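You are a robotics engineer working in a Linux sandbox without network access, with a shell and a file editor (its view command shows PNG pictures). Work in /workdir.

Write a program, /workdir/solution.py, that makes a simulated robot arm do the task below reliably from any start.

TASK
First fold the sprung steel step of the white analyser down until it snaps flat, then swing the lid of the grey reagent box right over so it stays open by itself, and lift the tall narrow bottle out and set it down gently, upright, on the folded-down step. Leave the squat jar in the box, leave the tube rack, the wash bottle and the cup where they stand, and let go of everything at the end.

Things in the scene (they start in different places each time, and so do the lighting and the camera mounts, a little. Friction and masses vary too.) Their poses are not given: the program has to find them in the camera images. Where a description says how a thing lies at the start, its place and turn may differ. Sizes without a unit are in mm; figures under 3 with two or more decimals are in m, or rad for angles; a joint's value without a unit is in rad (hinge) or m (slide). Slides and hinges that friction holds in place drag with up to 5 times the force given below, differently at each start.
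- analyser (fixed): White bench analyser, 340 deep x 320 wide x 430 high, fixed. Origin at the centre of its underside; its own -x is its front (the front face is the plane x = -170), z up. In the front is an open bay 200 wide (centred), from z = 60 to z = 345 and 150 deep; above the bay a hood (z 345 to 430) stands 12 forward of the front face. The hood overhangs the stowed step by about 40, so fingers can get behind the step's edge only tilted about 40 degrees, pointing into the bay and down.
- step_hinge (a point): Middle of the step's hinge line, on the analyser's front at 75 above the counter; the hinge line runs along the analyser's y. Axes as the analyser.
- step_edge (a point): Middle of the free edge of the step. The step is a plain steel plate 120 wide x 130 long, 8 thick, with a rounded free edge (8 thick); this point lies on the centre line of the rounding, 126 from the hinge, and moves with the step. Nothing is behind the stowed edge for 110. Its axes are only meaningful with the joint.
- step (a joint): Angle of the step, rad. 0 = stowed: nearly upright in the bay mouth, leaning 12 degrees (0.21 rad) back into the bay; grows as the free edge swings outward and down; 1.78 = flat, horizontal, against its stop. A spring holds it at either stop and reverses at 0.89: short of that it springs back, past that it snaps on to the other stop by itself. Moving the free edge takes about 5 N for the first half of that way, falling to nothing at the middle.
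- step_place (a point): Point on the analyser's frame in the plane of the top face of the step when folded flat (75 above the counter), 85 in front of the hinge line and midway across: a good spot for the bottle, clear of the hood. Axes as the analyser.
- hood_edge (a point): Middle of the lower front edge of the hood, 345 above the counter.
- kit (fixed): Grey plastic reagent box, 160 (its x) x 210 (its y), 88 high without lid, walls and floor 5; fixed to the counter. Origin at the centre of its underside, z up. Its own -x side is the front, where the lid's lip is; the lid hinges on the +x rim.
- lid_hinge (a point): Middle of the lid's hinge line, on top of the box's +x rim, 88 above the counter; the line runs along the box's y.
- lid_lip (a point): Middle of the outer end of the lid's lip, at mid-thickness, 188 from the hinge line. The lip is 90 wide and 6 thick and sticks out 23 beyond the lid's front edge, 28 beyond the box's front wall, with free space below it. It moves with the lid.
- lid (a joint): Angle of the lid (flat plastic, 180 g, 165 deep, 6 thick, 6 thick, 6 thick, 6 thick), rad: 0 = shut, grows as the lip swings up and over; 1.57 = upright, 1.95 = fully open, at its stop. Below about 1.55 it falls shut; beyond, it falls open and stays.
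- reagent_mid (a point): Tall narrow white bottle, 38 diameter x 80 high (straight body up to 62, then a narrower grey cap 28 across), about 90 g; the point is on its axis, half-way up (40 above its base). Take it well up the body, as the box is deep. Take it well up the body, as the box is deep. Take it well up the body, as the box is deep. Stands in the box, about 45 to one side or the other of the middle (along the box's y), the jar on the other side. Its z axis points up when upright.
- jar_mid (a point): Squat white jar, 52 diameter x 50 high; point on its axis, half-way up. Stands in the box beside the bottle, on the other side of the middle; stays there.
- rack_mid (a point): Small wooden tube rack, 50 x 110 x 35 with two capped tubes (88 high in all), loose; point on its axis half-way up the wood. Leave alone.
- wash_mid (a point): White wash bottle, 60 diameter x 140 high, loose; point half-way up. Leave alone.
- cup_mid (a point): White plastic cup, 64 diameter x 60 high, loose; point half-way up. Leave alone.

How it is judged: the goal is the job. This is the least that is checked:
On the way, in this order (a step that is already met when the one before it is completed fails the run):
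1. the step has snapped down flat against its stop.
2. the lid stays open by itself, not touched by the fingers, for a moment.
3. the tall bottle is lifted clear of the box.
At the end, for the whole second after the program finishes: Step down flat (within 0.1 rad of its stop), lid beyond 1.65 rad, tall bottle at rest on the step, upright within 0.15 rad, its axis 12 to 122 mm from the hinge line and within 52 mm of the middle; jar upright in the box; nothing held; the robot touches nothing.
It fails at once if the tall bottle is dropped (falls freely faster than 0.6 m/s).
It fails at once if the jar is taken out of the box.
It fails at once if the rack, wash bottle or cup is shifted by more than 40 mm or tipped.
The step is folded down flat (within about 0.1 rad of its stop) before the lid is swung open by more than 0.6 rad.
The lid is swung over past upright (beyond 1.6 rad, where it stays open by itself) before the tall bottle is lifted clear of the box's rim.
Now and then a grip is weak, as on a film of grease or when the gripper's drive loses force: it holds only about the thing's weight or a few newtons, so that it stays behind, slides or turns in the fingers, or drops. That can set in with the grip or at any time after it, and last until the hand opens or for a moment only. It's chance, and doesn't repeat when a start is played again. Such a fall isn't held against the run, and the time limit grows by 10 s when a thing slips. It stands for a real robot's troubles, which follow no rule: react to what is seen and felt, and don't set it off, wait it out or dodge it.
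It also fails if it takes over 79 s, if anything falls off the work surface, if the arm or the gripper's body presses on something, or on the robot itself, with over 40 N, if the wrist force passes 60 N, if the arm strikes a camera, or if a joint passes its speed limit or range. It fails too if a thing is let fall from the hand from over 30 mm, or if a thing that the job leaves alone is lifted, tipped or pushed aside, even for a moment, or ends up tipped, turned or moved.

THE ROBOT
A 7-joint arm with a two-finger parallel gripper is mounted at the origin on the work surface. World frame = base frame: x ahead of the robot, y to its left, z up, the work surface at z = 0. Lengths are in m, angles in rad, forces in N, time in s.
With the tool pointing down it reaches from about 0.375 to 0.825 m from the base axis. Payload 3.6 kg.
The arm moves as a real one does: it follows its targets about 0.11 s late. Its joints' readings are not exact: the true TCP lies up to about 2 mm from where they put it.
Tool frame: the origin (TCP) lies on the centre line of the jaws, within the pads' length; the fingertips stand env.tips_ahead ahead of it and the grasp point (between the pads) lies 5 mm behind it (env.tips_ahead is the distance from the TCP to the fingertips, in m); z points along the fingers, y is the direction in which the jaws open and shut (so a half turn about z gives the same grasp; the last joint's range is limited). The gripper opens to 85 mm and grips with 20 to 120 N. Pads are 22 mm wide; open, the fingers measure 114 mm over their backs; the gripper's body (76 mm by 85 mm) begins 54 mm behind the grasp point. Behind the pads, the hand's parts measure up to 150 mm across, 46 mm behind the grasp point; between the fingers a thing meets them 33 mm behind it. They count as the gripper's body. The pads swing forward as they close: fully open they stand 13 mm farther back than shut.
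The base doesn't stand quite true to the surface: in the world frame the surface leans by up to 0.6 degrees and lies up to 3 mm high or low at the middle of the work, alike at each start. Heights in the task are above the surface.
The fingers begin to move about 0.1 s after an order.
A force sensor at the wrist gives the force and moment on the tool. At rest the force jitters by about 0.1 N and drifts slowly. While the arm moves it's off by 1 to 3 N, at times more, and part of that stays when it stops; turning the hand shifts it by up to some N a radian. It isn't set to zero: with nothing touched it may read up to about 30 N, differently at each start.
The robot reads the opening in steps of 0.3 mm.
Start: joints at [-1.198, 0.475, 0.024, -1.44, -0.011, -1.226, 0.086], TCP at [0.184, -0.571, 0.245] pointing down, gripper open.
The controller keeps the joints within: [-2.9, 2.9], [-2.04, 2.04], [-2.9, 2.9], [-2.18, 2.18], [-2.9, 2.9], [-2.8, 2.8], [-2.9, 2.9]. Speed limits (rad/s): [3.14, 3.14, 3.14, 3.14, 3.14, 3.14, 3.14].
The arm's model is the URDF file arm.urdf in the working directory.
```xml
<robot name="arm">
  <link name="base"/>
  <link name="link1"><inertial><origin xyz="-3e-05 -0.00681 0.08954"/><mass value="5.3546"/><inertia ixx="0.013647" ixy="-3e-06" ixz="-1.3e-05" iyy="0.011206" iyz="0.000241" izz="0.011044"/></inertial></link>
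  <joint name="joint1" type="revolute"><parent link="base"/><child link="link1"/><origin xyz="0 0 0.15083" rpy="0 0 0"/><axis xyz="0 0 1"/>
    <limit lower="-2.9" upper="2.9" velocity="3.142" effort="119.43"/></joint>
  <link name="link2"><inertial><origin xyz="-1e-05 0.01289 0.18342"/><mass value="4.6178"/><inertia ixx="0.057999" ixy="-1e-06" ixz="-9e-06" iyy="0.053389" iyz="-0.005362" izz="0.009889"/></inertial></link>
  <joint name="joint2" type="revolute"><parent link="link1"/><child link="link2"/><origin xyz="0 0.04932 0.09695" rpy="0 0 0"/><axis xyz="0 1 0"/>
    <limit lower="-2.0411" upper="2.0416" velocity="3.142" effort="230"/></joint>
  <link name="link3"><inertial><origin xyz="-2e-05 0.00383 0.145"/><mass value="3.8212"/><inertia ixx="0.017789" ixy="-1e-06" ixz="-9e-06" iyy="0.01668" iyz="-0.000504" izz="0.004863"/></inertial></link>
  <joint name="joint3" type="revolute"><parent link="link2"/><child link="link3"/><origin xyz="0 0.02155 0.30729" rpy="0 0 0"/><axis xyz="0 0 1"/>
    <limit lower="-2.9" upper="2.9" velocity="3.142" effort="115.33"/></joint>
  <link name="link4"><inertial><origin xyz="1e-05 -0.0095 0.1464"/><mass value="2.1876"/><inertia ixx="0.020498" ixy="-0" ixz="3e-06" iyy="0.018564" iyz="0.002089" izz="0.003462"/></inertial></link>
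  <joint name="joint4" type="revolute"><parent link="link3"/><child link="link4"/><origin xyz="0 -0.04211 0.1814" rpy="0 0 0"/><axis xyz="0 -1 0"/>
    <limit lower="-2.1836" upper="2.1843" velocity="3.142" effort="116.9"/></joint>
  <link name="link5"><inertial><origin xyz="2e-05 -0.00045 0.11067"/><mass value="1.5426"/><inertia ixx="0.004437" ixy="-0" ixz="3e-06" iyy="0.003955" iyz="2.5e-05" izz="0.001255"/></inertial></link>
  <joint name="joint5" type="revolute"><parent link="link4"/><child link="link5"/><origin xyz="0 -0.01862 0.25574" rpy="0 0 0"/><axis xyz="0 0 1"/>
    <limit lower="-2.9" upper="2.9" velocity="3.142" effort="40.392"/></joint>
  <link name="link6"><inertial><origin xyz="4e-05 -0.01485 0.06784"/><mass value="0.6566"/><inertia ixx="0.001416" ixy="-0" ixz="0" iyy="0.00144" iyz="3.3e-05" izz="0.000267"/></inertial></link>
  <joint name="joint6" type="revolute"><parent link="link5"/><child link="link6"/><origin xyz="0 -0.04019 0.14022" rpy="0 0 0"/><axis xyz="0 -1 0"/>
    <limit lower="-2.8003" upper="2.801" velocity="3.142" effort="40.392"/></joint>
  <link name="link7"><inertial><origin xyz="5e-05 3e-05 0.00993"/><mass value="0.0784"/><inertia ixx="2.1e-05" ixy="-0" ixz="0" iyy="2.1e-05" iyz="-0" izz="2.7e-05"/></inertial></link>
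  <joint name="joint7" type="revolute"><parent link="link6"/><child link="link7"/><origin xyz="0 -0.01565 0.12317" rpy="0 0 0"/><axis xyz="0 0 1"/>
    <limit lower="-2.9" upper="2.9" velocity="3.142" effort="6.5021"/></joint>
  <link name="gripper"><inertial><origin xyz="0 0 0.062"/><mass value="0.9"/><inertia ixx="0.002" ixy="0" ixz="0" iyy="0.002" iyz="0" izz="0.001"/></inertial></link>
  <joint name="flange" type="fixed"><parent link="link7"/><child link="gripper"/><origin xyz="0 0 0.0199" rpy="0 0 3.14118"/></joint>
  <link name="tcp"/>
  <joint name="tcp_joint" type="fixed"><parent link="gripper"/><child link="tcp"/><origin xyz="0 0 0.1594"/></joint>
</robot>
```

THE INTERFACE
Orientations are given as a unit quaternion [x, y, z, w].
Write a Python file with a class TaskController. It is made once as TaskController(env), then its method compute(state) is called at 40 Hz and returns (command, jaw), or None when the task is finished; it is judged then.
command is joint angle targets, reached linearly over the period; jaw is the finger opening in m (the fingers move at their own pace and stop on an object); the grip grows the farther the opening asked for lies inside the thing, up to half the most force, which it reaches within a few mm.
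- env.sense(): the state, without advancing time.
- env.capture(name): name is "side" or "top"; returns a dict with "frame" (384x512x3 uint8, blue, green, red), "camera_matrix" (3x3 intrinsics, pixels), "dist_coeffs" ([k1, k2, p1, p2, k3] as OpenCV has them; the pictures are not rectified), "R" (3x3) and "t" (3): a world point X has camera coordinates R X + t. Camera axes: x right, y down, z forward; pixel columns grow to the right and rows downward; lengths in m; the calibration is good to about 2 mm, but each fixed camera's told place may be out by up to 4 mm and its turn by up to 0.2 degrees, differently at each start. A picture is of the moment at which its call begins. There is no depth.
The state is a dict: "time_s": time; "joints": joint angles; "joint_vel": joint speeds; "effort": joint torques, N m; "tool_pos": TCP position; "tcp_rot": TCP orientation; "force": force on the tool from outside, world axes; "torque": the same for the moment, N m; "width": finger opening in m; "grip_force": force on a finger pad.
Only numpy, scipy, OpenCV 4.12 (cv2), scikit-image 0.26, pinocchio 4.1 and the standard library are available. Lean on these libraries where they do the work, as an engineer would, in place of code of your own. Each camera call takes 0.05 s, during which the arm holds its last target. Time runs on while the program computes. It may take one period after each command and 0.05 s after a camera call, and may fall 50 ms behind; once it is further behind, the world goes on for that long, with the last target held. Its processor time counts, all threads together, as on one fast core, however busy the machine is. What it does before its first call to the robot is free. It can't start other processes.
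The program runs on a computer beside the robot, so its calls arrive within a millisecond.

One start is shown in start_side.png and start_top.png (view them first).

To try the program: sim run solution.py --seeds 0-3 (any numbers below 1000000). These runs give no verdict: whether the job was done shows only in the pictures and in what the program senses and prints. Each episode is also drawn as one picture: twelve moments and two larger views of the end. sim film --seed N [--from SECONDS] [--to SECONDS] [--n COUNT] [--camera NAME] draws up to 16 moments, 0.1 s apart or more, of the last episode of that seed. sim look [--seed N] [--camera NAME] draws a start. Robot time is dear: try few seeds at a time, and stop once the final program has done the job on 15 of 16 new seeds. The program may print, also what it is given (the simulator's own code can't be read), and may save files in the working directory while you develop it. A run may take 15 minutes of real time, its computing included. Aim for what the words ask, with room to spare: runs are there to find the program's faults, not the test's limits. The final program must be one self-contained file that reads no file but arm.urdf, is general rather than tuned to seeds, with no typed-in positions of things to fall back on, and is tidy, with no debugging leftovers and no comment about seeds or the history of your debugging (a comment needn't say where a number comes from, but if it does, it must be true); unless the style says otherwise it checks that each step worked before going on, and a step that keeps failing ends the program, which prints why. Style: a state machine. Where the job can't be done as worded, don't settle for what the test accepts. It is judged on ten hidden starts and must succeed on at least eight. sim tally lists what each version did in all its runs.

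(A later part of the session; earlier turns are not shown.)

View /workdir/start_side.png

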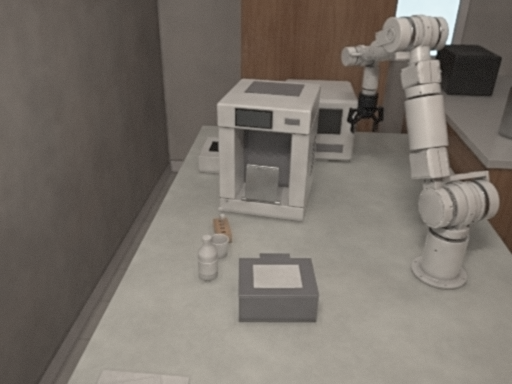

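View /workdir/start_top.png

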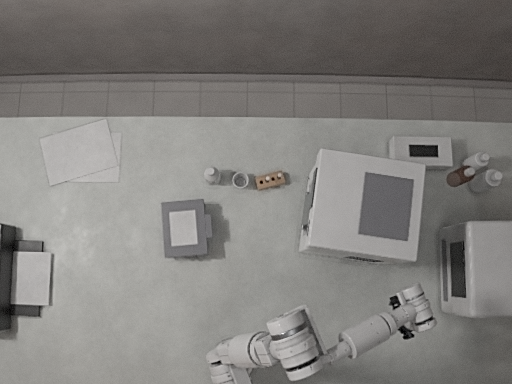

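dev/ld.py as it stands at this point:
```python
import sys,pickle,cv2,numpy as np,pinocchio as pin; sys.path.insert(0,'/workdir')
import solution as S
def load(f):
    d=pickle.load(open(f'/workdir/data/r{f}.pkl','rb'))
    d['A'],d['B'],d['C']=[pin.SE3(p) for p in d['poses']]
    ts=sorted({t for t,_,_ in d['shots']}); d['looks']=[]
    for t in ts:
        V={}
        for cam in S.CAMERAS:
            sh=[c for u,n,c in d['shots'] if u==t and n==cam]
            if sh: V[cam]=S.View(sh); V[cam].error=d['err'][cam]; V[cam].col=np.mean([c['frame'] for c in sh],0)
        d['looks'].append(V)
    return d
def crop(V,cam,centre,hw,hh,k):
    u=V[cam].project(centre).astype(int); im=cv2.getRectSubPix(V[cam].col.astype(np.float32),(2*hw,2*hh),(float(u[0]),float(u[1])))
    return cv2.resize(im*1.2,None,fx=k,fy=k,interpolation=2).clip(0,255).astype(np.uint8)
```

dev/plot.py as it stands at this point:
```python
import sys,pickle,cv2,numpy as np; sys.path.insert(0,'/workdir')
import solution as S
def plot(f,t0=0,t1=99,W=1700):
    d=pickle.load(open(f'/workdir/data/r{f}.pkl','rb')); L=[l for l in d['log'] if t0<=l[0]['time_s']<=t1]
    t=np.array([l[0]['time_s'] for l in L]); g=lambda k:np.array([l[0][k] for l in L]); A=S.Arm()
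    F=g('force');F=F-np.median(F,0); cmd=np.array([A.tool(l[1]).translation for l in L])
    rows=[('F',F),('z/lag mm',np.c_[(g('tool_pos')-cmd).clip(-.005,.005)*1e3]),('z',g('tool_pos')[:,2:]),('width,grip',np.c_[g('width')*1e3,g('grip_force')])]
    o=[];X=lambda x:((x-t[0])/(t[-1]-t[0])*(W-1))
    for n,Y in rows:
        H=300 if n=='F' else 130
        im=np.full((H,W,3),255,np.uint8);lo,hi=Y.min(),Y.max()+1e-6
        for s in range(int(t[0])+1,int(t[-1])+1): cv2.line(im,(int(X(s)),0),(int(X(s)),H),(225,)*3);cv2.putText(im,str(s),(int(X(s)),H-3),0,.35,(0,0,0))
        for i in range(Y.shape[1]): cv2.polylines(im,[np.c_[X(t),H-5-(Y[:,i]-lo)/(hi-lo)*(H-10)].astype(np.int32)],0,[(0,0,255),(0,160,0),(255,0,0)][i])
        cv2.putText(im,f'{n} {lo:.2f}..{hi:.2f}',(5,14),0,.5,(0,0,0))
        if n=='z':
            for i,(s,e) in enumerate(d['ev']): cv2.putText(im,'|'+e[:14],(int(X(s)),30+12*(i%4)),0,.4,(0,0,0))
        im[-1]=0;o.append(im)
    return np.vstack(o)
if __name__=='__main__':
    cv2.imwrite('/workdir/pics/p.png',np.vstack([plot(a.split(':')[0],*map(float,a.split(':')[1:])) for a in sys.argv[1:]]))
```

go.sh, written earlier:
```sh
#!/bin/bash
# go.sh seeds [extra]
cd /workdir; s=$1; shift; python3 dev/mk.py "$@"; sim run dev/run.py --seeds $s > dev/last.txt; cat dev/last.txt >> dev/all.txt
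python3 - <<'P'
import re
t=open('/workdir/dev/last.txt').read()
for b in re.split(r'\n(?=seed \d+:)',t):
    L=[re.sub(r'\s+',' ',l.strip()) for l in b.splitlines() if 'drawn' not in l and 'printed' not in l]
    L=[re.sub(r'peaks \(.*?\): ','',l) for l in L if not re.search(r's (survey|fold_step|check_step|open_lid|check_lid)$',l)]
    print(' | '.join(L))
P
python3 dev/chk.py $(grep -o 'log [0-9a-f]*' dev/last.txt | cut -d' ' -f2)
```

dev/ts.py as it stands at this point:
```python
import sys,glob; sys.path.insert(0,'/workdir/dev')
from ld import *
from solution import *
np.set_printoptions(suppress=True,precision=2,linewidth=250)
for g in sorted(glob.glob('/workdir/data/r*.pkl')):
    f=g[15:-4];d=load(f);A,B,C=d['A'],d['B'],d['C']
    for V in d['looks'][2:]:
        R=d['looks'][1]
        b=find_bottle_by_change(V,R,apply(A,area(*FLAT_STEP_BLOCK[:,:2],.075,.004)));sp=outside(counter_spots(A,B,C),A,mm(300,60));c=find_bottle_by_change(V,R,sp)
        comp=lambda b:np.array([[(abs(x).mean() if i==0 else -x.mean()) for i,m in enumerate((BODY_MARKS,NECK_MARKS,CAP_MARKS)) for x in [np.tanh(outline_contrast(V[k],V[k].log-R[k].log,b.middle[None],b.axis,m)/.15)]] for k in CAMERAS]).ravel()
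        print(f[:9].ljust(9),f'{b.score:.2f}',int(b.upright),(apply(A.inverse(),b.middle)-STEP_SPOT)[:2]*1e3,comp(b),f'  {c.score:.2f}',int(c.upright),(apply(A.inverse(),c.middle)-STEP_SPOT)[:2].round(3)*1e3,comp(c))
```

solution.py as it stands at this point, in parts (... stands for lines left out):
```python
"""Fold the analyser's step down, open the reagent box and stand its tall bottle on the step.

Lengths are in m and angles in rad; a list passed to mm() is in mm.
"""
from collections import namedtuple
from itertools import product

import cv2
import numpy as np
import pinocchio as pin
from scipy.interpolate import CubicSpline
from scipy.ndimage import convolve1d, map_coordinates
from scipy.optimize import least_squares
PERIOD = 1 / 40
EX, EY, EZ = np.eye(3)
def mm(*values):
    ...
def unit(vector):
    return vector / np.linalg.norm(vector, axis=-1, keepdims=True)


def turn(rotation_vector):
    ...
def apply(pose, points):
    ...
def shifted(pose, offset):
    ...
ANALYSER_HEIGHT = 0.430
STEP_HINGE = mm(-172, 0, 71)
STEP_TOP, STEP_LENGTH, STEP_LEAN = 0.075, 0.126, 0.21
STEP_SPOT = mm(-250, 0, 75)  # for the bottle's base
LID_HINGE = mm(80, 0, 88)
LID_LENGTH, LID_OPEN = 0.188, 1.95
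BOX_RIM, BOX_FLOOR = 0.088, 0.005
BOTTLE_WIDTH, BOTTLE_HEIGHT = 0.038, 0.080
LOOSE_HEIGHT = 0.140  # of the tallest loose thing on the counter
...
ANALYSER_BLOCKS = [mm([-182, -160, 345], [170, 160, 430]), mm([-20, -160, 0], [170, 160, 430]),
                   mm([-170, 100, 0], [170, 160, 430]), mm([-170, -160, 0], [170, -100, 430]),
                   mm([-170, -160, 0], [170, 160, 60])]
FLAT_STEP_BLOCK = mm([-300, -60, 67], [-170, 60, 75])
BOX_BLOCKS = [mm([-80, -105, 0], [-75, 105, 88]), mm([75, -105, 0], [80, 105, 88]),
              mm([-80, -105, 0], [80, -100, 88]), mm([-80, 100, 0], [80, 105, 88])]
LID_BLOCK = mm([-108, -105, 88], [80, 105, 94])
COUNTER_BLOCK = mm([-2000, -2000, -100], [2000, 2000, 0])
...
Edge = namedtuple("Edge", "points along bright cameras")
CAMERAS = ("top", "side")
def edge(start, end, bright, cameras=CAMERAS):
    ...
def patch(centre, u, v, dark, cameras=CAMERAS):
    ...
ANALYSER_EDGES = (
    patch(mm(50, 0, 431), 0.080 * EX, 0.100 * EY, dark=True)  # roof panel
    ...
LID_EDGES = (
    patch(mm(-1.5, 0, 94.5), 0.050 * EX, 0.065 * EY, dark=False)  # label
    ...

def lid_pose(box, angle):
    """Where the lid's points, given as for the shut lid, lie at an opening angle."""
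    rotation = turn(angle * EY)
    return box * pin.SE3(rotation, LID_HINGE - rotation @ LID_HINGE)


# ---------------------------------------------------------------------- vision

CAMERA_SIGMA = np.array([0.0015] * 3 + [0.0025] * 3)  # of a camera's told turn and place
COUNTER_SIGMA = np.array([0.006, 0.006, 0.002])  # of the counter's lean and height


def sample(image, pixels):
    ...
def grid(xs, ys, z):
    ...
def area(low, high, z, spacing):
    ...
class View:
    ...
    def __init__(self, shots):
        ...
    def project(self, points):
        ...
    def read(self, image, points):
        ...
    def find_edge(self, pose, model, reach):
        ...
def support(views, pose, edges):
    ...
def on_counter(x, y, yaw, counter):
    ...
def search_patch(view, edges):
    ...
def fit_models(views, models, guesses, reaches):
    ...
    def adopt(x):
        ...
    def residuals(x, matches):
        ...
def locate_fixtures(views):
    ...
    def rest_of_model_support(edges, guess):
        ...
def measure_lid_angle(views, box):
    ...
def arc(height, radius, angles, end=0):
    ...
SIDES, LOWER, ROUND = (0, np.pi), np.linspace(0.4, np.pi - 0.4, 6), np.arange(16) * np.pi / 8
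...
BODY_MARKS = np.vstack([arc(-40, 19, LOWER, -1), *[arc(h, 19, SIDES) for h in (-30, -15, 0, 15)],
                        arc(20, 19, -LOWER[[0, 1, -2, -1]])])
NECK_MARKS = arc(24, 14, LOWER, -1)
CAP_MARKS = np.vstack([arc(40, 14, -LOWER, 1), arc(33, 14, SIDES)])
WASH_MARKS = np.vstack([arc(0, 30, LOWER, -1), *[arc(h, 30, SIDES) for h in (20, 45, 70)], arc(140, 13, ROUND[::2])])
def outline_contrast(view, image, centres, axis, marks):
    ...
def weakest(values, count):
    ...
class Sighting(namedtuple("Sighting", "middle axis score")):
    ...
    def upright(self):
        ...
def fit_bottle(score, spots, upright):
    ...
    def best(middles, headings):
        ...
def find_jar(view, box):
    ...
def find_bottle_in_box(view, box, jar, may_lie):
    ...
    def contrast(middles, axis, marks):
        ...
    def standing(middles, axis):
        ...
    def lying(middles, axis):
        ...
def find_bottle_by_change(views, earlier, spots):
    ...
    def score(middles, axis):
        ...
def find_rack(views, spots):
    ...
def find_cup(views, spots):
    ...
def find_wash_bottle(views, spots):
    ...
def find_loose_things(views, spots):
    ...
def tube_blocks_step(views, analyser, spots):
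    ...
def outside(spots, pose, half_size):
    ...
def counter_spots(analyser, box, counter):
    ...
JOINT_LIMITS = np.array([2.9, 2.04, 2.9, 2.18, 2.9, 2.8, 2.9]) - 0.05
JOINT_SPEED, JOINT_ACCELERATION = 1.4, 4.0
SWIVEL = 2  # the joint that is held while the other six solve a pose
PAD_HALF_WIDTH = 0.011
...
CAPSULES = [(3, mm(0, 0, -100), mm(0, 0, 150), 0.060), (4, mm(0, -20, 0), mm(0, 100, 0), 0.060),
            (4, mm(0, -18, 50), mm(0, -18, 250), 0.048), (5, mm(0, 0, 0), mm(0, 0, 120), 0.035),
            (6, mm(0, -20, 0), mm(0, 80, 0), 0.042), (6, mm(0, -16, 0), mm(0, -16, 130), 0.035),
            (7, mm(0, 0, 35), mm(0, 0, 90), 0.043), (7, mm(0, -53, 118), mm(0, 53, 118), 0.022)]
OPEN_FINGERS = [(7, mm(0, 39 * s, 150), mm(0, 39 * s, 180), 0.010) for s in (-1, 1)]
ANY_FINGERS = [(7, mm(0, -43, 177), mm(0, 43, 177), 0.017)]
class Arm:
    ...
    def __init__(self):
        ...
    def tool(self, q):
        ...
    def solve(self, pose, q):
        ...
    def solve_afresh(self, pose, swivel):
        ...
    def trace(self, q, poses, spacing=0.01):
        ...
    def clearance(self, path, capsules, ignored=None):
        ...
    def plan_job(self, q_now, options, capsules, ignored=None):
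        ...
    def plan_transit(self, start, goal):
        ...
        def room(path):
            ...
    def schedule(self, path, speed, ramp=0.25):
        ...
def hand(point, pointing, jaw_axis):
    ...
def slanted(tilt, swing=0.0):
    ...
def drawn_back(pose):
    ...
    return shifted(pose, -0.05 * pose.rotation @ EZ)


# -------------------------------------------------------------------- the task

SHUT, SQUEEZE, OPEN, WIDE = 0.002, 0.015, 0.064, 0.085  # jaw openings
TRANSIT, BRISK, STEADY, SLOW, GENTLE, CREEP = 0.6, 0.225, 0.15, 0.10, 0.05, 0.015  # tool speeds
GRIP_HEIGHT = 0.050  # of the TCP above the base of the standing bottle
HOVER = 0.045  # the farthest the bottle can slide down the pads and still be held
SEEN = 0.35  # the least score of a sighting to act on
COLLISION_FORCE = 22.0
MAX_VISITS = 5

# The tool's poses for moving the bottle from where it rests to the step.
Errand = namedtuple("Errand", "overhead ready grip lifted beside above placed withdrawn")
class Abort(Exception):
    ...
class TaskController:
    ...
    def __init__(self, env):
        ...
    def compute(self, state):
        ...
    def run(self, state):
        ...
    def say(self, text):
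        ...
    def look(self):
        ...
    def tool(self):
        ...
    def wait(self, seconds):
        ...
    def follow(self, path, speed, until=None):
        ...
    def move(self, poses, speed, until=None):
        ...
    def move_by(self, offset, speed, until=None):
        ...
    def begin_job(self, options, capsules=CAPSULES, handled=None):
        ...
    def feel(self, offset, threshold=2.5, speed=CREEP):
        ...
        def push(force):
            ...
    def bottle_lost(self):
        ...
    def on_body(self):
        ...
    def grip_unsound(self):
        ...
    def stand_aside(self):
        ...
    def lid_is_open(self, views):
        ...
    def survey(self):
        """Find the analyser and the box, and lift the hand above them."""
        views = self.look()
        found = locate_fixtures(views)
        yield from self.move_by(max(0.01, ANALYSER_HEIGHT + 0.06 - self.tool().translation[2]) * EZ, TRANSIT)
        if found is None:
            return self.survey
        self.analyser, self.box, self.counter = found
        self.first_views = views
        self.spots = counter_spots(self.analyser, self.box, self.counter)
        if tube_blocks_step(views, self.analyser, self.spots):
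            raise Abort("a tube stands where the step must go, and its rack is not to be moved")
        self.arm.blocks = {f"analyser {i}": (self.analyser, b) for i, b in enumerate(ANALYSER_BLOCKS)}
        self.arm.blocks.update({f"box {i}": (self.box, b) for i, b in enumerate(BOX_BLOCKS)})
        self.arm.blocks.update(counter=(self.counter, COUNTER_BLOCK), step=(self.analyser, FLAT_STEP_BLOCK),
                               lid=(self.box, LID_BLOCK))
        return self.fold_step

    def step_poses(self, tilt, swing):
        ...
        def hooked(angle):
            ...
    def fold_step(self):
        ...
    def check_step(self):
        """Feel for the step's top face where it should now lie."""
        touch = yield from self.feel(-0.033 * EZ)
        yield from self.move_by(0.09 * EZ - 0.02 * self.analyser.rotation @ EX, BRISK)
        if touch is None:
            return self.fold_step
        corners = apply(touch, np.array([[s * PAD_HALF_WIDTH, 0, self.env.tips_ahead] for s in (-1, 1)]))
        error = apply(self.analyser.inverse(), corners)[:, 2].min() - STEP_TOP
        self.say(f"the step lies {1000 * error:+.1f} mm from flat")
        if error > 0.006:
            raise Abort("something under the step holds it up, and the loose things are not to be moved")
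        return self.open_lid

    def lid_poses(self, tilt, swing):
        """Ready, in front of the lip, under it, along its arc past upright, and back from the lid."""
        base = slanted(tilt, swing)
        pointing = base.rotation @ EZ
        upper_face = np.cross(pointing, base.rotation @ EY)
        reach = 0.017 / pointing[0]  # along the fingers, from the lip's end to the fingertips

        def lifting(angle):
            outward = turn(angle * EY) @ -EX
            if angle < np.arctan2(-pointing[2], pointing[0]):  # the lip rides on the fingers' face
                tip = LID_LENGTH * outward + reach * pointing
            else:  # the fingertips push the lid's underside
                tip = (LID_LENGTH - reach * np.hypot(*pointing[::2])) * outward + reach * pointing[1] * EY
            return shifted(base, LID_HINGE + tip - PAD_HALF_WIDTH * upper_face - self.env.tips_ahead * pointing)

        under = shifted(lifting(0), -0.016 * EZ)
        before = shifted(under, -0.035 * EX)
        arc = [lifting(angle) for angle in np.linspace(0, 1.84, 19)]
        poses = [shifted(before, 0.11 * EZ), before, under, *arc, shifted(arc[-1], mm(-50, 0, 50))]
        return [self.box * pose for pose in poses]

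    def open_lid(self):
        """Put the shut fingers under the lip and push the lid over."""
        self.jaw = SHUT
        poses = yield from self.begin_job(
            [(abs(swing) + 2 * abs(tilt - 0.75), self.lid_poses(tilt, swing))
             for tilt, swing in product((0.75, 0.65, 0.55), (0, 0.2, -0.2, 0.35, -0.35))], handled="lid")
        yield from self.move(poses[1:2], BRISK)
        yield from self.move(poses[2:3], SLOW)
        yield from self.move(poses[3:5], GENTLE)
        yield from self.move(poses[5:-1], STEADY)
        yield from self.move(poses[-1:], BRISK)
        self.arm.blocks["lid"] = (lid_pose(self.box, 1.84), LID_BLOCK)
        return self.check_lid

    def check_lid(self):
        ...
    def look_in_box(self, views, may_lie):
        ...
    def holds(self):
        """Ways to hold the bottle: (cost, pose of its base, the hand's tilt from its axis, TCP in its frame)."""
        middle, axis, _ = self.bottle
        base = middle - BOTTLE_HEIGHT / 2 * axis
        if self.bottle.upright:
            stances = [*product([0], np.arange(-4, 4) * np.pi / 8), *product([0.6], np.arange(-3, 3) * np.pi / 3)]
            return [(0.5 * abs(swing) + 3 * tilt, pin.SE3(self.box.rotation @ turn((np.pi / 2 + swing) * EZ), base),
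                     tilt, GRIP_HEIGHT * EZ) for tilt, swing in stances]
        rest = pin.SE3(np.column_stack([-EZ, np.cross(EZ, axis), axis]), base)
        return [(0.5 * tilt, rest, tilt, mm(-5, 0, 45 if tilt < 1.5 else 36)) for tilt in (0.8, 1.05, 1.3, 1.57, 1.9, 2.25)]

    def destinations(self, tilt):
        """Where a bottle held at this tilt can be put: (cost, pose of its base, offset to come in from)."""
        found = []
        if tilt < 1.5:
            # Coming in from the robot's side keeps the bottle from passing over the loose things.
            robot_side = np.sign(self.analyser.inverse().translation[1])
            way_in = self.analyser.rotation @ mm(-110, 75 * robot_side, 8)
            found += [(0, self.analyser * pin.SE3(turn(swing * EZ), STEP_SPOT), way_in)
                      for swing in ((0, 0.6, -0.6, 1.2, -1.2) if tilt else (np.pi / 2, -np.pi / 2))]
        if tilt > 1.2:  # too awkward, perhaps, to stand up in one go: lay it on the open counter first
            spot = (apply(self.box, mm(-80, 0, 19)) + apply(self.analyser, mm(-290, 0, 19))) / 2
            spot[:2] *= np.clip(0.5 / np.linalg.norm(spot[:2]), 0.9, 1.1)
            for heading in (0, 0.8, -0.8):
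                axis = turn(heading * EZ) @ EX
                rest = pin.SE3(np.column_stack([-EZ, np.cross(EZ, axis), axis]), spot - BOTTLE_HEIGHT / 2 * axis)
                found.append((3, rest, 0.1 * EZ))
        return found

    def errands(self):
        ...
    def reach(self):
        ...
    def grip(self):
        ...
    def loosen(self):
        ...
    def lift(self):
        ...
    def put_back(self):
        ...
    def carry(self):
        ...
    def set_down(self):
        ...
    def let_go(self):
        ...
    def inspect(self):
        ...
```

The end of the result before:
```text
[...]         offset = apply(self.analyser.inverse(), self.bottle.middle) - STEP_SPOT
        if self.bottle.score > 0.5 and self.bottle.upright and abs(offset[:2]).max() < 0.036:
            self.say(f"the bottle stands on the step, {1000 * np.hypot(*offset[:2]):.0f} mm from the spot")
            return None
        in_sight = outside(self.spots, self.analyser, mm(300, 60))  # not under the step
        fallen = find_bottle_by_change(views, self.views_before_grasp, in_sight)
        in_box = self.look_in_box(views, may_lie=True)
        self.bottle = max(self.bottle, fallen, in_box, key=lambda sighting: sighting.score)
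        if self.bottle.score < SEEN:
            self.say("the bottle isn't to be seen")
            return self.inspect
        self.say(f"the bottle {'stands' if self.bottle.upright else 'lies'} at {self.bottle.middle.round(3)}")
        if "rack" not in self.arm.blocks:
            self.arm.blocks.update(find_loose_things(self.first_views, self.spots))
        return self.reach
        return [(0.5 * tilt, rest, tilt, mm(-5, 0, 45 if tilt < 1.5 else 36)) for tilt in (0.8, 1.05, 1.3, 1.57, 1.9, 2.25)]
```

```bash
cd /workdir; python3 - <<'E'
s=open('solution.py').read()
def rep(a,b,n=1):
    global s
    assert s.count(a)==n,(a,s.count(a))
    s=s.replace(a,b)
rep("a list passed to mm() is in mm.","the figures passed to mm() and arc() are in mm.")
rep("return vector / np.linalg.norm(vector, axis=-1, keepdims=True)","return vector / (np.linalg.norm(vector, axis=-1, keepdims=True) + 1e-12)")
rep("""        arc = [lifting(angle) for angle in np.linspace(0, 1.84, 19)]
        poses = [shifted(before, 0.11 * EZ), before, under, *arc, shifted(arc[-1], mm(-50, 0, 50))]
""","""        over = [lifting(angle) for angle in np.linspace(0, LID_PUSHED, 19)]
        poses = [shifted(before, 0.11 * EZ), before, under, *over, shifted(over[-1], mm(-50, 0, 50))]
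""")
rep("lid_pose(self.box, 1.84)","lid_pose(self.box, LID_PUSHED)")
rep("GRIP_HEIGHT = 0.050","LID_PUSHED = 1.84  # well past upright, for a stiff hinge holds the lid where it is left\nGRIP_HEIGHT = 0.050")
rep("error > 0.006","error > 0.005")
rep("""        rest = pin.SE3(np.column_stack([-EZ, np.cross(EZ, axis), axis]), base)
        return [(0.5 * tilt, rest, tilt, mm(-5, 0, 45 if tilt < 1.5 else 36)) for tilt in (0.8, 1.05, 1.3, 1.57, 1.9, 2.25)]
""","""        # At a tilt of pi / 2 the hand points straight down; below that it leans towards the cap.
        return [(0.5 * tilt, lying_pose(middle, axis), tilt, mm(-5, 0, 45 if tilt < 1.5 else 36))
                for tilt in (0.8, 1.05, 1.3, 1.57, 1.9, 2.25)]
""")
rep("""        base = middle - BOTTLE_HEIGHT / 2 * axis
        if self.bottle.upright:
""","""        if self.bottle.upright:
            base = middle - BOTTLE_HEIGHT / 2 * axis
""")
rep("""            spot[:2] *= np.clip(0.5 / np.linalg.norm(spot[:2]), 0.9, 1.1)
            for heading in (0, 0.8, -0.8):
                axis = turn(heading * EZ) @ EX
                rest = pin.SE3(np.column_stack([-EZ, np.cross(EZ, axis), axis]), spot - BOTTLE_HEIGHT / 2 * axis)
                found.append((3, rest, 0.1 * EZ))
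""","""            spot[:2] *= np.clip(0.5 / np.linalg.norm(spot[:2]), 0.9, 1.1)  # towards the arm's easiest reach
            found += [(3, lying_pose(spot, turn(heading * EZ) @ EX), 0.1 * EZ) for heading in (0, 0.8, -0.8)]
""")
rep("""# ---------------------------------------------------------------------- vision""","""def lying_pose(middle, axis):
    \"\"\"Pose of the base of the bottle on its side: z along its axis, x down.\"\"\"
    return pin.SE3(np.column_stack([-EZ, np.cross(EZ, axis), axis]), middle - BOTTLE_HEIGHT / 2 * axis)


# ---------------------------------------------------------------------- vision""")
rep("Coming in from the robot's side keeps the bottle from passing over the loose things.","Coming in from the robot's side keeps the bottle away from the loose things.")
rep("Find the analyser and the box, and lift the hand above them.","Find the analyser and the box, and lift the hand above them.")
open('solution.py','w').write(s)
E
awk 'length>120' solution.py; sed -n 325,705p solution.py > /tmp/mid.txt
cat > dev/tm.py <<'E'
import sys,glob; sys.path.insert(0,'/workdir/dev')
from ld import *
from solution import *
np.set_printoptions(suppress=True,precision=2,linewidth=250)
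R=[]
for g in sorted(glob.glob('/workdir/data/[rg]*.pkl')):
    if g[14]=='r': d=load(g[15:-4]);F=d['looks'][0]
    else: x=pickle.load(open(g,'rb'));F={c:View(x[c][:2]) for c in CAMERAS};d={'looks':[]}
    r=[]
    for E in(ANALYSER_EDGES,LID_EDGES):
        s=sorted(support(F,fit_models(F,[E[:4]],[p],[5])[0],E[4:]) for p in search_patch(F['top'],E[:4]));r.append(s[1]-s[0])
    A,B,C=locate_fixtures(F);r+=[support(F,A,ANALYSER_EDGES),support(F,B,LID_EDGES)]
    if len(d['looks'])>1:
        v=d['looks'][1]['top'];v.error=F['top'].error;j=find_jar(v,B);b=find_bottle_in_box(v,B,j,False);r+=[b.score,*(apply(B.inverse(),b.middle)[:2]*1e3)]
    else: r+=[np.nan]*3
    R.append(r)
R=np.array(R);print(len(R))
for i,n in enumerate('flipA flipB supA supB bottle x'.split()): print(n,np.sort(R[:,i])[:6],np.nanmax(R[:,i]))
print('y',np.sort(R[:,6]).round())
E
OMP_NUM_THREADS=1 python3 dev/tm.py; cat /tmp/mid.txt
```

```bash
cd /workdir; dev/go.sh 12-13; python3 dev/plot.py $(grep -o 'log [0-9a-f]*' dev/last.txt | cut -d' ' -f2)
```

View /workdir/pics/p.png

```text
53
flipA [0.62 0.62 0.63 0.64 0.66 0.68] 0.9875
flipB [0.06 0.21 0.26 0.28 0.29 0.29] 0.4725961538461539
supA [0.94 0.94 0.94 0.95 0.96 0.96] 1.0
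supB [0.72 0.73 0.84 0.88 0.89 0.9 ] 1.0
bottle [0.49 0.5  0.5  0.5  0.51 0.52] 0.8717858195304871
x [-17.04 -12.81 -12.8  -12.13 -11.88 -11.71] 6.569453018809068
y [-47. -47. -47. -47. -46. -46. -46. -46. -45. -45. -45. -45. -44. -42. -41. -41. -41. -40. -40. -39. -38.  43.  44.  44.  44.  45.  45.  45.  45.  45.  46.  46.  46.  47.  49.  52.  nan  nan  nan  nan  nan  nan  nan  nan  nan  nan  nan  nan  nan
  nan  nan  nan  nan]
        cap = contrast(middles, axis, arc(32, 13, ROUND))
        return 0.75 * weakest(np.tanh(np.maximum(shoulder, foot) / 0.12), 10) - 0.25 * np.tanh(cap / 0.12).mean(axis=1)

    def lying(middles, axis):
        both = np.hstack([contrast(middles, axis, BODY_MARKS), -contrast(middles, axis, NECK_MARKS)])
        return weakest(np.tanh(both / 0.25), 16)

    spots = apply(box, area(mm(-56, -81), mm(56, 81), BOX_FLOOR, 0.003))
    stands = fit_bottle(standing, spots, upright=True)
    if may_lie:
        lies = fit_bottle(lying, spots, upright=False)
        if lies.score > max(0.55, stands.score):
            return lies
    return stands


def find_bottle_by_change(views, earlier, spots):
    """Among spots on a surface, find the bottle by what it has changed since the earlier views."""
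    change = {camera: views[camera].log - earlier[camera].log for camera in CAMERAS}
    change = {camera: image - np.median(image) for camera, image in change.items()}

    def score(middles, axis):
        total = 0
        for camera, weight in (("top", 0.55), ("side", 0.45)):
            body, neck, cap = (np.tanh(outline_contrast(views[camera], change[camera], middles, axis, marks) / 0.15)
                               for marks in (BODY_MARKS, NECK_MARKS, CAP_MARKS))
            total += weight * (0.5 * abs(body).mean(axis=1) - 0.35 * neck.mean(axis=1) + 0.15 * abs(cap).mean(axis=1))
        return total

    activity = cv2.GaussianBlur(abs(change["top"] - cv2.GaussianBlur(change["top"], (0, 0), 3)), (0, 0), 4)
    likeliest = np.argsort(views["top"].read(activity, spots + 0.03 * EZ))[-500:]
    stands, lies = (fit_bottle(score, spots[likeliest], upright) for upright in (True, False))
    # From above, the cap of a lying bottle can pass for a standing one; the longer outline is better evidence.
    return stands if stands.score > lies.score + 0.07 else lies


def find_rack(views, spots):
    """The pose of the wooden rack, with x along it."""
    top = views["top"]
    redness = top.read((top.colour[..., 2] + 10) / (top.colour[..., 0] + 10), spots + 0.035 * EZ)
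    wood = spots[redness >= min(1.13 * np.median(redness), np.sort(redness)[-50]), :2]
    distance = np.linalg.norm(wood - np.median(wood, axis=0), axis=1)
    (x, y), (length, width), degrees = cv2.minAreaRect(wood[distance < distance.min() + 0.09].astype(np.float32))
    return pin.SE3(turn(np.radians(degrees + 90 * (width > length)) * EZ), np.array([x, y, 0.0]))


def find_cup(views, spots):
    top = views["top"]
    inner, outer = (outline_contrast(top, top.log, spots, EZ, arc(60, radius, ROUND)) for radius in (26, 33))
    return pin.SE3(np.eye(3), spots[weakest(np.tanh((outer - inner) / 0.15), 12).argmax()])


def find_wash_bottle(views, spots):
    score = sum(weakest(np.tanh(abs(outline_contrast(view, view.log, spots, EZ, WASH_MARKS)) / 0.06), 15)
                for view in views.values())
    return pin.SE3(np.eye(3), spots[score.argmax()])


def find_loose_things(views, spots):
    """The things to be left alone, among spots on the counter, as solid blocks."""
    blocks = {}
    for name, find, size in (("rack", find_rack, mm(120, 56, 88)), ("cup", find_cup, mm(68, 68, 60)),
                             ("wash bottle", find_wash_bottle, mm(66, 66, 140))):
        pose = find(views, spots)
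        blocks[name] = (pose, size * [[-0.5, -0.5, 0], [0.5, 0.5, 1]])
        spots = outside(spots, pose, size[:2] / 2 + 0.02)
    return blocks


def tube_blocks_step(views, analyser, spots):
    """Whether the tube in the rack's end hole stands well within the sweep of the step."""
    ends = apply(find_rack(views, spots), mm([-40, 0, 88], [40, 0, 88]))
    tube = apply(analyser.inverse(), ends[views["top"].read(views["top"].grey, ends).argmax()])
    return (np.minimum(tube - FLAT_STEP_BLOCK[0], FLAT_STEP_BLOCK[1] - tube)[:2] > 0.005).all()


def outside(spots, pose, half_size):
    return spots[(abs(apply(pose.inverse(), spots)[:, :2]) > half_size).any(axis=1)]


def counter_spots(analyser, box, counter):
    """Spots on the open counter within the arm's reach, between and beside the analyser and the box."""
    low, high = sorted([analyser.translation[1], box.translation[1]])
    spots = apply(counter, area([0.25, low], [0.85, high + 0.1], 0, 0.005))
    return outside(outside(spots, analyser, mm(185, 175)), box, mm(95, 120))


# --------------------------------------------------------------------- the arm

JOINT_LIMITS = np.array([2.9, 2.04, 2.9, 2.18, 2.9, 2.8, 2.9]) - 0.05
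JOINT_SPEED, JOINT_ACCELERATION = 1.4, 4.0
SWIVEL = 2  # the joint that is held while the other six solve a pose
PAD_HALF_WIDTH = 0.011

# Capsules round the arm as (joint, one end, other end, radius), in the joint's frame.
CAPSULES = [(3, mm(0, 0, -100), mm(0, 0, 150), 0.060), (4, mm(0, -20, 0), mm(0, 100, 0), 0.060),
            (4, mm(0, -18, 50), mm(0, -18, 250), 0.048), (5, mm(0, 0, 0), mm(0, 0, 120), 0.035),
            (6, mm(0, -20, 0), mm(0, 80, 0), 0.042), (6, mm(0, -16, 0), mm(0, -16, 130), 0.035),
            (7, mm(0, 0, 35), mm(0, 0, 90), 0.043), (7, mm(0, -53, 118), mm(0, 53, 118), 0.022)]
OPEN_FINGERS = [(7, mm(0, 39 * s, 150), mm(0, 39 * s, 180), 0.010) for s in (-1, 1)]
ANY_FINGERS = [(7, mm(0, -43, 177), mm(0, 43, 177), 0.017)]


class Arm:
    """Kinematics, and clearance from the solid blocks of the scene."""

    def __init__(self):
        self.model = pin.buildModelFromUrdf("arm.urdf")
        self.data = self.model.createData()
        self.tcp = self.model.getFrameId("tcp")
        self.blocks = {}  # name: (pose, corners)

    def tool(self, q):
        pin.forwardKinematics(self.model, self.data, q)
        return pin.updateFramePlacement(self.model, self.data, self.tcp).copy()

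    def solve(self, pose, q):
        """Joint angles near q that reach the pose, or None."""
        q = q.copy()
        for _ in range(30):
            error = pin.log6(self.tool(q).actInv(pose)).vector
            if abs(error).max() < 2e-5:
                return q if (abs(q) < JOINT_LIMITS).all() else None
            jacobian = pin.computeFrameJacobian(self.model, self.data, q, self.tcp)
            jacobian[:, SWIVEL] = 0
            step = jacobian.T @ np.linalg.solve(jacobian @ jacobian.T + 1e-5 * np.eye(6), error)
            q += step / max(1, abs(step).max() / 0.5)
        return None

    def solve_afresh(self, pose, swivel):
        """Elbow-up joint angles for the pose, or None."""
        wrist = apply(pose, -0.3 * EZ)
        q = np.array([np.arctan2(wrist[1], wrist[0]) - 0.8 * swivel, 0.4, swivel, -1.7, 0, -1.0, 0])
        twist = self.tool(q).actInv(pose).rotation
        q[6] = np.arctan2(twist[1, 0] - twist[0, 1], twist[0, 0] + twist[1, 1])
        return self.solve(pose, q)

    def trace(self, q, poses, spacing=0.01):
        """Joint path from q along straight lines through the poses, or None."""
        path, start = [q], self.tool(q)
        for end in poses:
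            spin = pin.log3(end.rotation @ start.rotation.T)
            travel = end.translation - start.translation
            count = int(max(np.linalg.norm(travel), 0.15 * np.linalg.norm(spin)) / spacing) + 1
            for s in np.arange(1, count + 1) / count:
                q = self.solve(pin.SE3(turn(s * spin) @ start.rotation, start.translation + s * travel), q)
                if q is None or abs(q - path[-1]).max() > 20 * spacing:
                    return None
                path.append(q)
            start = end
        return np.array(path)

    def clearance(self, path, capsules, ignored=None):
        """The least gap between the capsules and the blocks at each point of a joint path."""
        placements = np.empty((len(path), 8, 4, 4))
        for i, q in enumerate(path):
            pin.forwardKinematics(self.model, self.data, q)
            placements[i] = [frame.homogeneous for frame in self.data.oMi]
        joints, starts, ends, radii = map(np.array, zip(*capsules))
        local = np.linspace(starts, ends, 5, axis=1)
        frames = placements[:, joints]
        centres = local @ frames[..., :3, :3].swapaxes(-1, -2) + frames[..., None, :3, 3]
        gaps = []
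        for pose, corners in (block for name, block in self.blocks.items() if name != ignored):
            points = apply(pose.inverse(), centres)
            gaps.append(np.linalg.norm(points - np.clip(points, *corners), axis=-1) - radii[:, None])
        return np.min(gaps, axis=(0, 2, 3))

    def plan_job(self, q_now, options, capsules, ignored=None):
        """Choose among (cost, tool poses), arm postures and half turns of the hand.

        Returns the joint angles for the first pose and the poses, or None if nothing is clear.
        """
        half_turn = pin.SE3(turn(np.pi * EZ), np.zeros(3))
        best, best_cost = None, np.inf
        options = sorted(options, key=lambda option: option[0])
        for swivel, (cost, given), flip in product((0, -0.4, 0.4, -0.8, 0.8), options, (False, True)):
            cost += 0.3 * abs(swivel)
            if cost >= best_cost:
                continue
            poses = [pose * half_turn for pose in given] if flip else given
            q = self.solve_afresh(poses[0], swivel)
            if q is None:
                continue
            cost += 0.1 * abs(q - q_now).max()
            path = self.trace(q, poses[1:], spacing=0.03) if cost < best_cost else None
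            if path is None:
                continue
            gap = self.clearance(path, capsules, ignored).min()
            cost += 100 * max(0, 0.02 - gap) + 10 * max(0, 0.1 - (JOINT_LIMITS - abs(path)).min())
            if gap > 0.003 and cost < best_cost:
                best, best_cost = (q, poses), cost
        return best

    def plan_transit(self, start, goal):
        """A joint path that keeps the whole hand clear and above the loose things, or None."""
        capsules = CAPSULES + ANY_FINGERS

        def room(path):
            height = np.array([self.tool(q).translation[2] for q in path])
            return np.minimum(self.clearance(path, capsules), height - LOOSE_HEIGHT)

        needed = min(0.03, room([start, goal]).min() - 0.003)
        s = np.linspace(0, 1, 30)[:, None]
        bulges = np.random.default_rng(0).normal(size=(300, 7)) * [0.4, 0.4, 0.3, 0.4, 0.3, 0.4, 0]
        for bulge in [np.zeros(7), *sorted(bulges, key=np.linalg.norm)]:
            path = start + s * (goal - start) + 4 * s * (1 - s) * bulge
            if (abs(path) < JOINT_LIMITS).all() and room(path).min() >= needed:
                return path
        return None

    def schedule(self, path, speed, ramp=0.25):
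        """Joint targets, one per period, along a path at a tool speed, with its ends and corners eased."""
        places = np.array([self.tool(q).translation for q in path])
        spans = np.maximum(np.linalg.norm(np.diff(places, axis=0), axis=1) / speed,
                           abs(np.diff(path, axis=0)).max(axis=1) / JOINT_SPEED) + 1e-6
        knots = np.concatenate([[0], np.cumsum(spans)])
        joint_speed = (abs(np.diff(path, axis=0)).max(axis=1) / spans).max()
        ease = np.hanning(int(max(ramp, 2 * joint_speed / JOINT_ACCELERATION) / PERIOD) + 2)
        even = CubicSpline(knots, path)(np.linspace(0, knots[-1], int(knots[-1] / PERIOD) + 2))
        padded = np.pad(even, ((len(ease) // 2 - 1, len(ease) // 2), (0, 0)), mode="edge")
        return convolve1d(padded, ease / ease.sum(), axis=0, mode="nearest")


def hand(point, pointing, jaw_axis):
    """Tool pose with the TCP at a point."""
    return pin.SE3(np.column_stack([np.cross(jaw_axis, pointing), jaw_axis, pointing]), point)


def slanted(tilt, swing=0.0):
    """Tool pose at the origin pointing down, tilted towards +x and swung about z; jaws level."""
    return pin.SE3(turn(swing * EZ), np.zeros(3)) * hand(np.zeros(3), turn(-tilt * EY) @ -EZ, EY)


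def drawn_back(pose):
    """The tool pose with the fingers withdrawn from what they were round."""
    return shifted(pose, -0.05 * pose.rotation @ EZ)


# -------------------------------------------------------------------- the task

SHUT, SQUEEZE, OPEN, WIDE = 0.002, 0.015, 0.064, 0.085  # jaw openings
TRANSIT, BRISK, STEADY, SLOW, GENTLE, CREEP = 0.6, 0.225, 0.15, 0.10, 0.05, 0.015  # tool speeds
LID_PUSHED = 1.84  # well past upright, for a stiff hinge holds the lid where it is left
GRIP_HEIGHT = 0.050  # of the TCP above the base of the standing bottle
HOVER = 0.045  # the farthest the bottle can slide down the pads and still be held
SEEN = 0.35  # the least score of a sighting to act on
COLLISION_FORCE = 22.0
MAX_VISITS = 5

# The tool's poses for moving the bottle from where it rests to the step.
Errand = namedtuple("Errand", "overhead ready grip lifted beside above placed withdrawn")


class Abort(Exception):
    """The job can't go on; the argument says why."""


class TaskController:
    """A state machine. Each state is a generator that yields once per period and returns the next state.

    survey > fold_step > check_step > open_lid > check_lid
           > reach > grip > lift > carry > set_down > let_go > inspect

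    A check that fails leads back to the step it checks. A weak grip is taken afresh (put_back,
    loosen); if the bottle is lost, inspect finds where it has come to rest and reach starts again.
    """

    def __init__(self, env):
        self.env = env
        self.arm = Arm()
        self.state = env.sense()
        self.q, self.jaw = np.array(self.state["joints"]), WIDE
        self.analyser = self.box = self.counter = self.spots = None
        self.first_views = None  # of the scene as it was found
        self.views_before_grasp = None  # from the arm's place aside, with the bottle still in the box
        self.q_aside = self.bottle = self.errand = None
        self.machine = self.run(self.survey)

    def compute(self, state):
        self.state = state
        try:
            next(self.machine)
        except StopIteration:
            return None
        return self.q, self.jaw

    def run(self, state):
        visits = {}
        try:
            while state is not None:
                name = state.__name__
                visits[name] = visits.get(name, 0) + 1
                if visits[name] > MAX_VISITS:
                    raise Abort(f"{name} didn't work in {MAX_VISITS} tries")
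                self.say(name)
                state = yield from state()
            self.say("done")
        except Abort as reason:
            self.say(f"giving up: {reason}")

    def say(self, text):
        print(f"{self.state['time_s']:5.1f} s  {text}")

    # Sensing and moving

    def look(self):
        views = {camera: View([self.env.capture(camera) for _ in range(2)]) for camera in CAMERAS}
        if self.first_views:
            for camera, view in views.items():
                view.error = self.first_views[camera].error
        return views

    def tool(self):
        return self.arm.tool(np.array(self.state["joints"]))

    def wait(self, seconds):
        """Hold still; returns the mean wrist force."""
        forces = []
        for _ in range(round(seconds / PERIOD)):
            yield
            forces.append(self.state["force"])
        return np.mean(forces[len(forces) // 2:], axis=0)

    def follow(self, path, speed, until=None):
        """Run along a joint path; True if until() cut it short. A hard contact ends the job."""
        if path is None:
            raise Abort("the arm has no clear way to its next pose")
        tare, load = np.array(self.state["force"]), np.zeros(3)
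        for self.q in self.arm.schedule(path, speed):
            yield
            if until and until():
                return True
            tare += 0.04 * (self.state["force"] - tare)  # the sensor's offset shifts as the hand turns
            load += 0.5 * (self.state["force"] - tare - load)
            if np.linalg.norm(load) > COLLISION_FORCE:
                self.q = np.array(self.state["joints"])
                yield from self.wait(0.3)
                raise Abort("the hand ran into something")
        return False

    def move(self, poses, speed, until=None):
        return (yield from self.follow(self.arm.trace(self.q, poses), speed, until))

    def move_by(self, offset, speed, until=None):
        return (yield from self.move([shifted(self.arm.tool(self.q), offset)], speed, until))

    def begin_job(self, options, capsules=CAPSULES, handled=None):
        """Choose one of the (cost, tool poses), go to its first pose and return its poses."""
        plan = self.arm.plan_job(self.q, options, capsules, ignored=handled)
        if plan is None:
            raise Abort("no way of doing this is both in reach and clear")
        yield from self.follow(self.arm.plan_transit(self.q, plan[0]), TRANSIT)
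        return plan[1]

    def feel(self, offset, threshold=2.5, speed=CREEP):
        """Move by up to `offset` until something pushes back; the tool's pose then, or None.

        A push counts only if it lasts once the arm has stopped, for the sensor errs in motion.
        """
        goal = shifted(self.arm.tool(self.q), offset)
        tare = yield from self.wait(0.35)

        def push(force):
            return (tare - force) @ unit(offset)

        for _ in range(MAX_VISITS):
            if not (yield from self.move([goal], speed,
                                         lambda: push(self.state["force"]) > threshold or self.bottle_lost())):
                return None
            self.q = np.array(self.state["joints"])
            if self.bottle_lost():
                return None
            if push((yield from self.wait(0.15))) > 0.8 * threshold:
                break
        return self.tool()

    def bottle_lost(self):
        return self.jaw == SQUEEZE and self.state["width"] < SQUEEZE + 0.006

    def on_body(self):
```

```text
seed 12: ran (38.34 s, 0.64 s of it while the program computed) | {'wrist_N': 11.9, 'joint_speed': 0.46} | log b2aec0 | 11.1 s the step lies -1.4 mm from flat | 20.8 s the lid stands at 1.96 rad | 20.8 s reach | 24.6 s grip | 25.8 s lift | 26.9 s carry | 28.8 s set_down | 32.6 s let_go | 34.4 s inspect | 36.6 s the lid stands at 1.96 rad | 36.6 s the bottle stands on the step, 5 mm from the spot | 36.6 s done
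seed 13: ran (23.91 s, 1.58 s of it while the program computed) | {'wrist_N': 8.27, 'joint_speed': 0.45} | log 868a97 | 11.3 s the step lies -2.4 mm from flat | 21.2 s the lid stands at 1.95 rad | 21.2 s reach | 21.2 s giving up: no way of doing this is both in reach and clear | 2 run
b2aec0 width 0.036448 grip pct5 59.9
```

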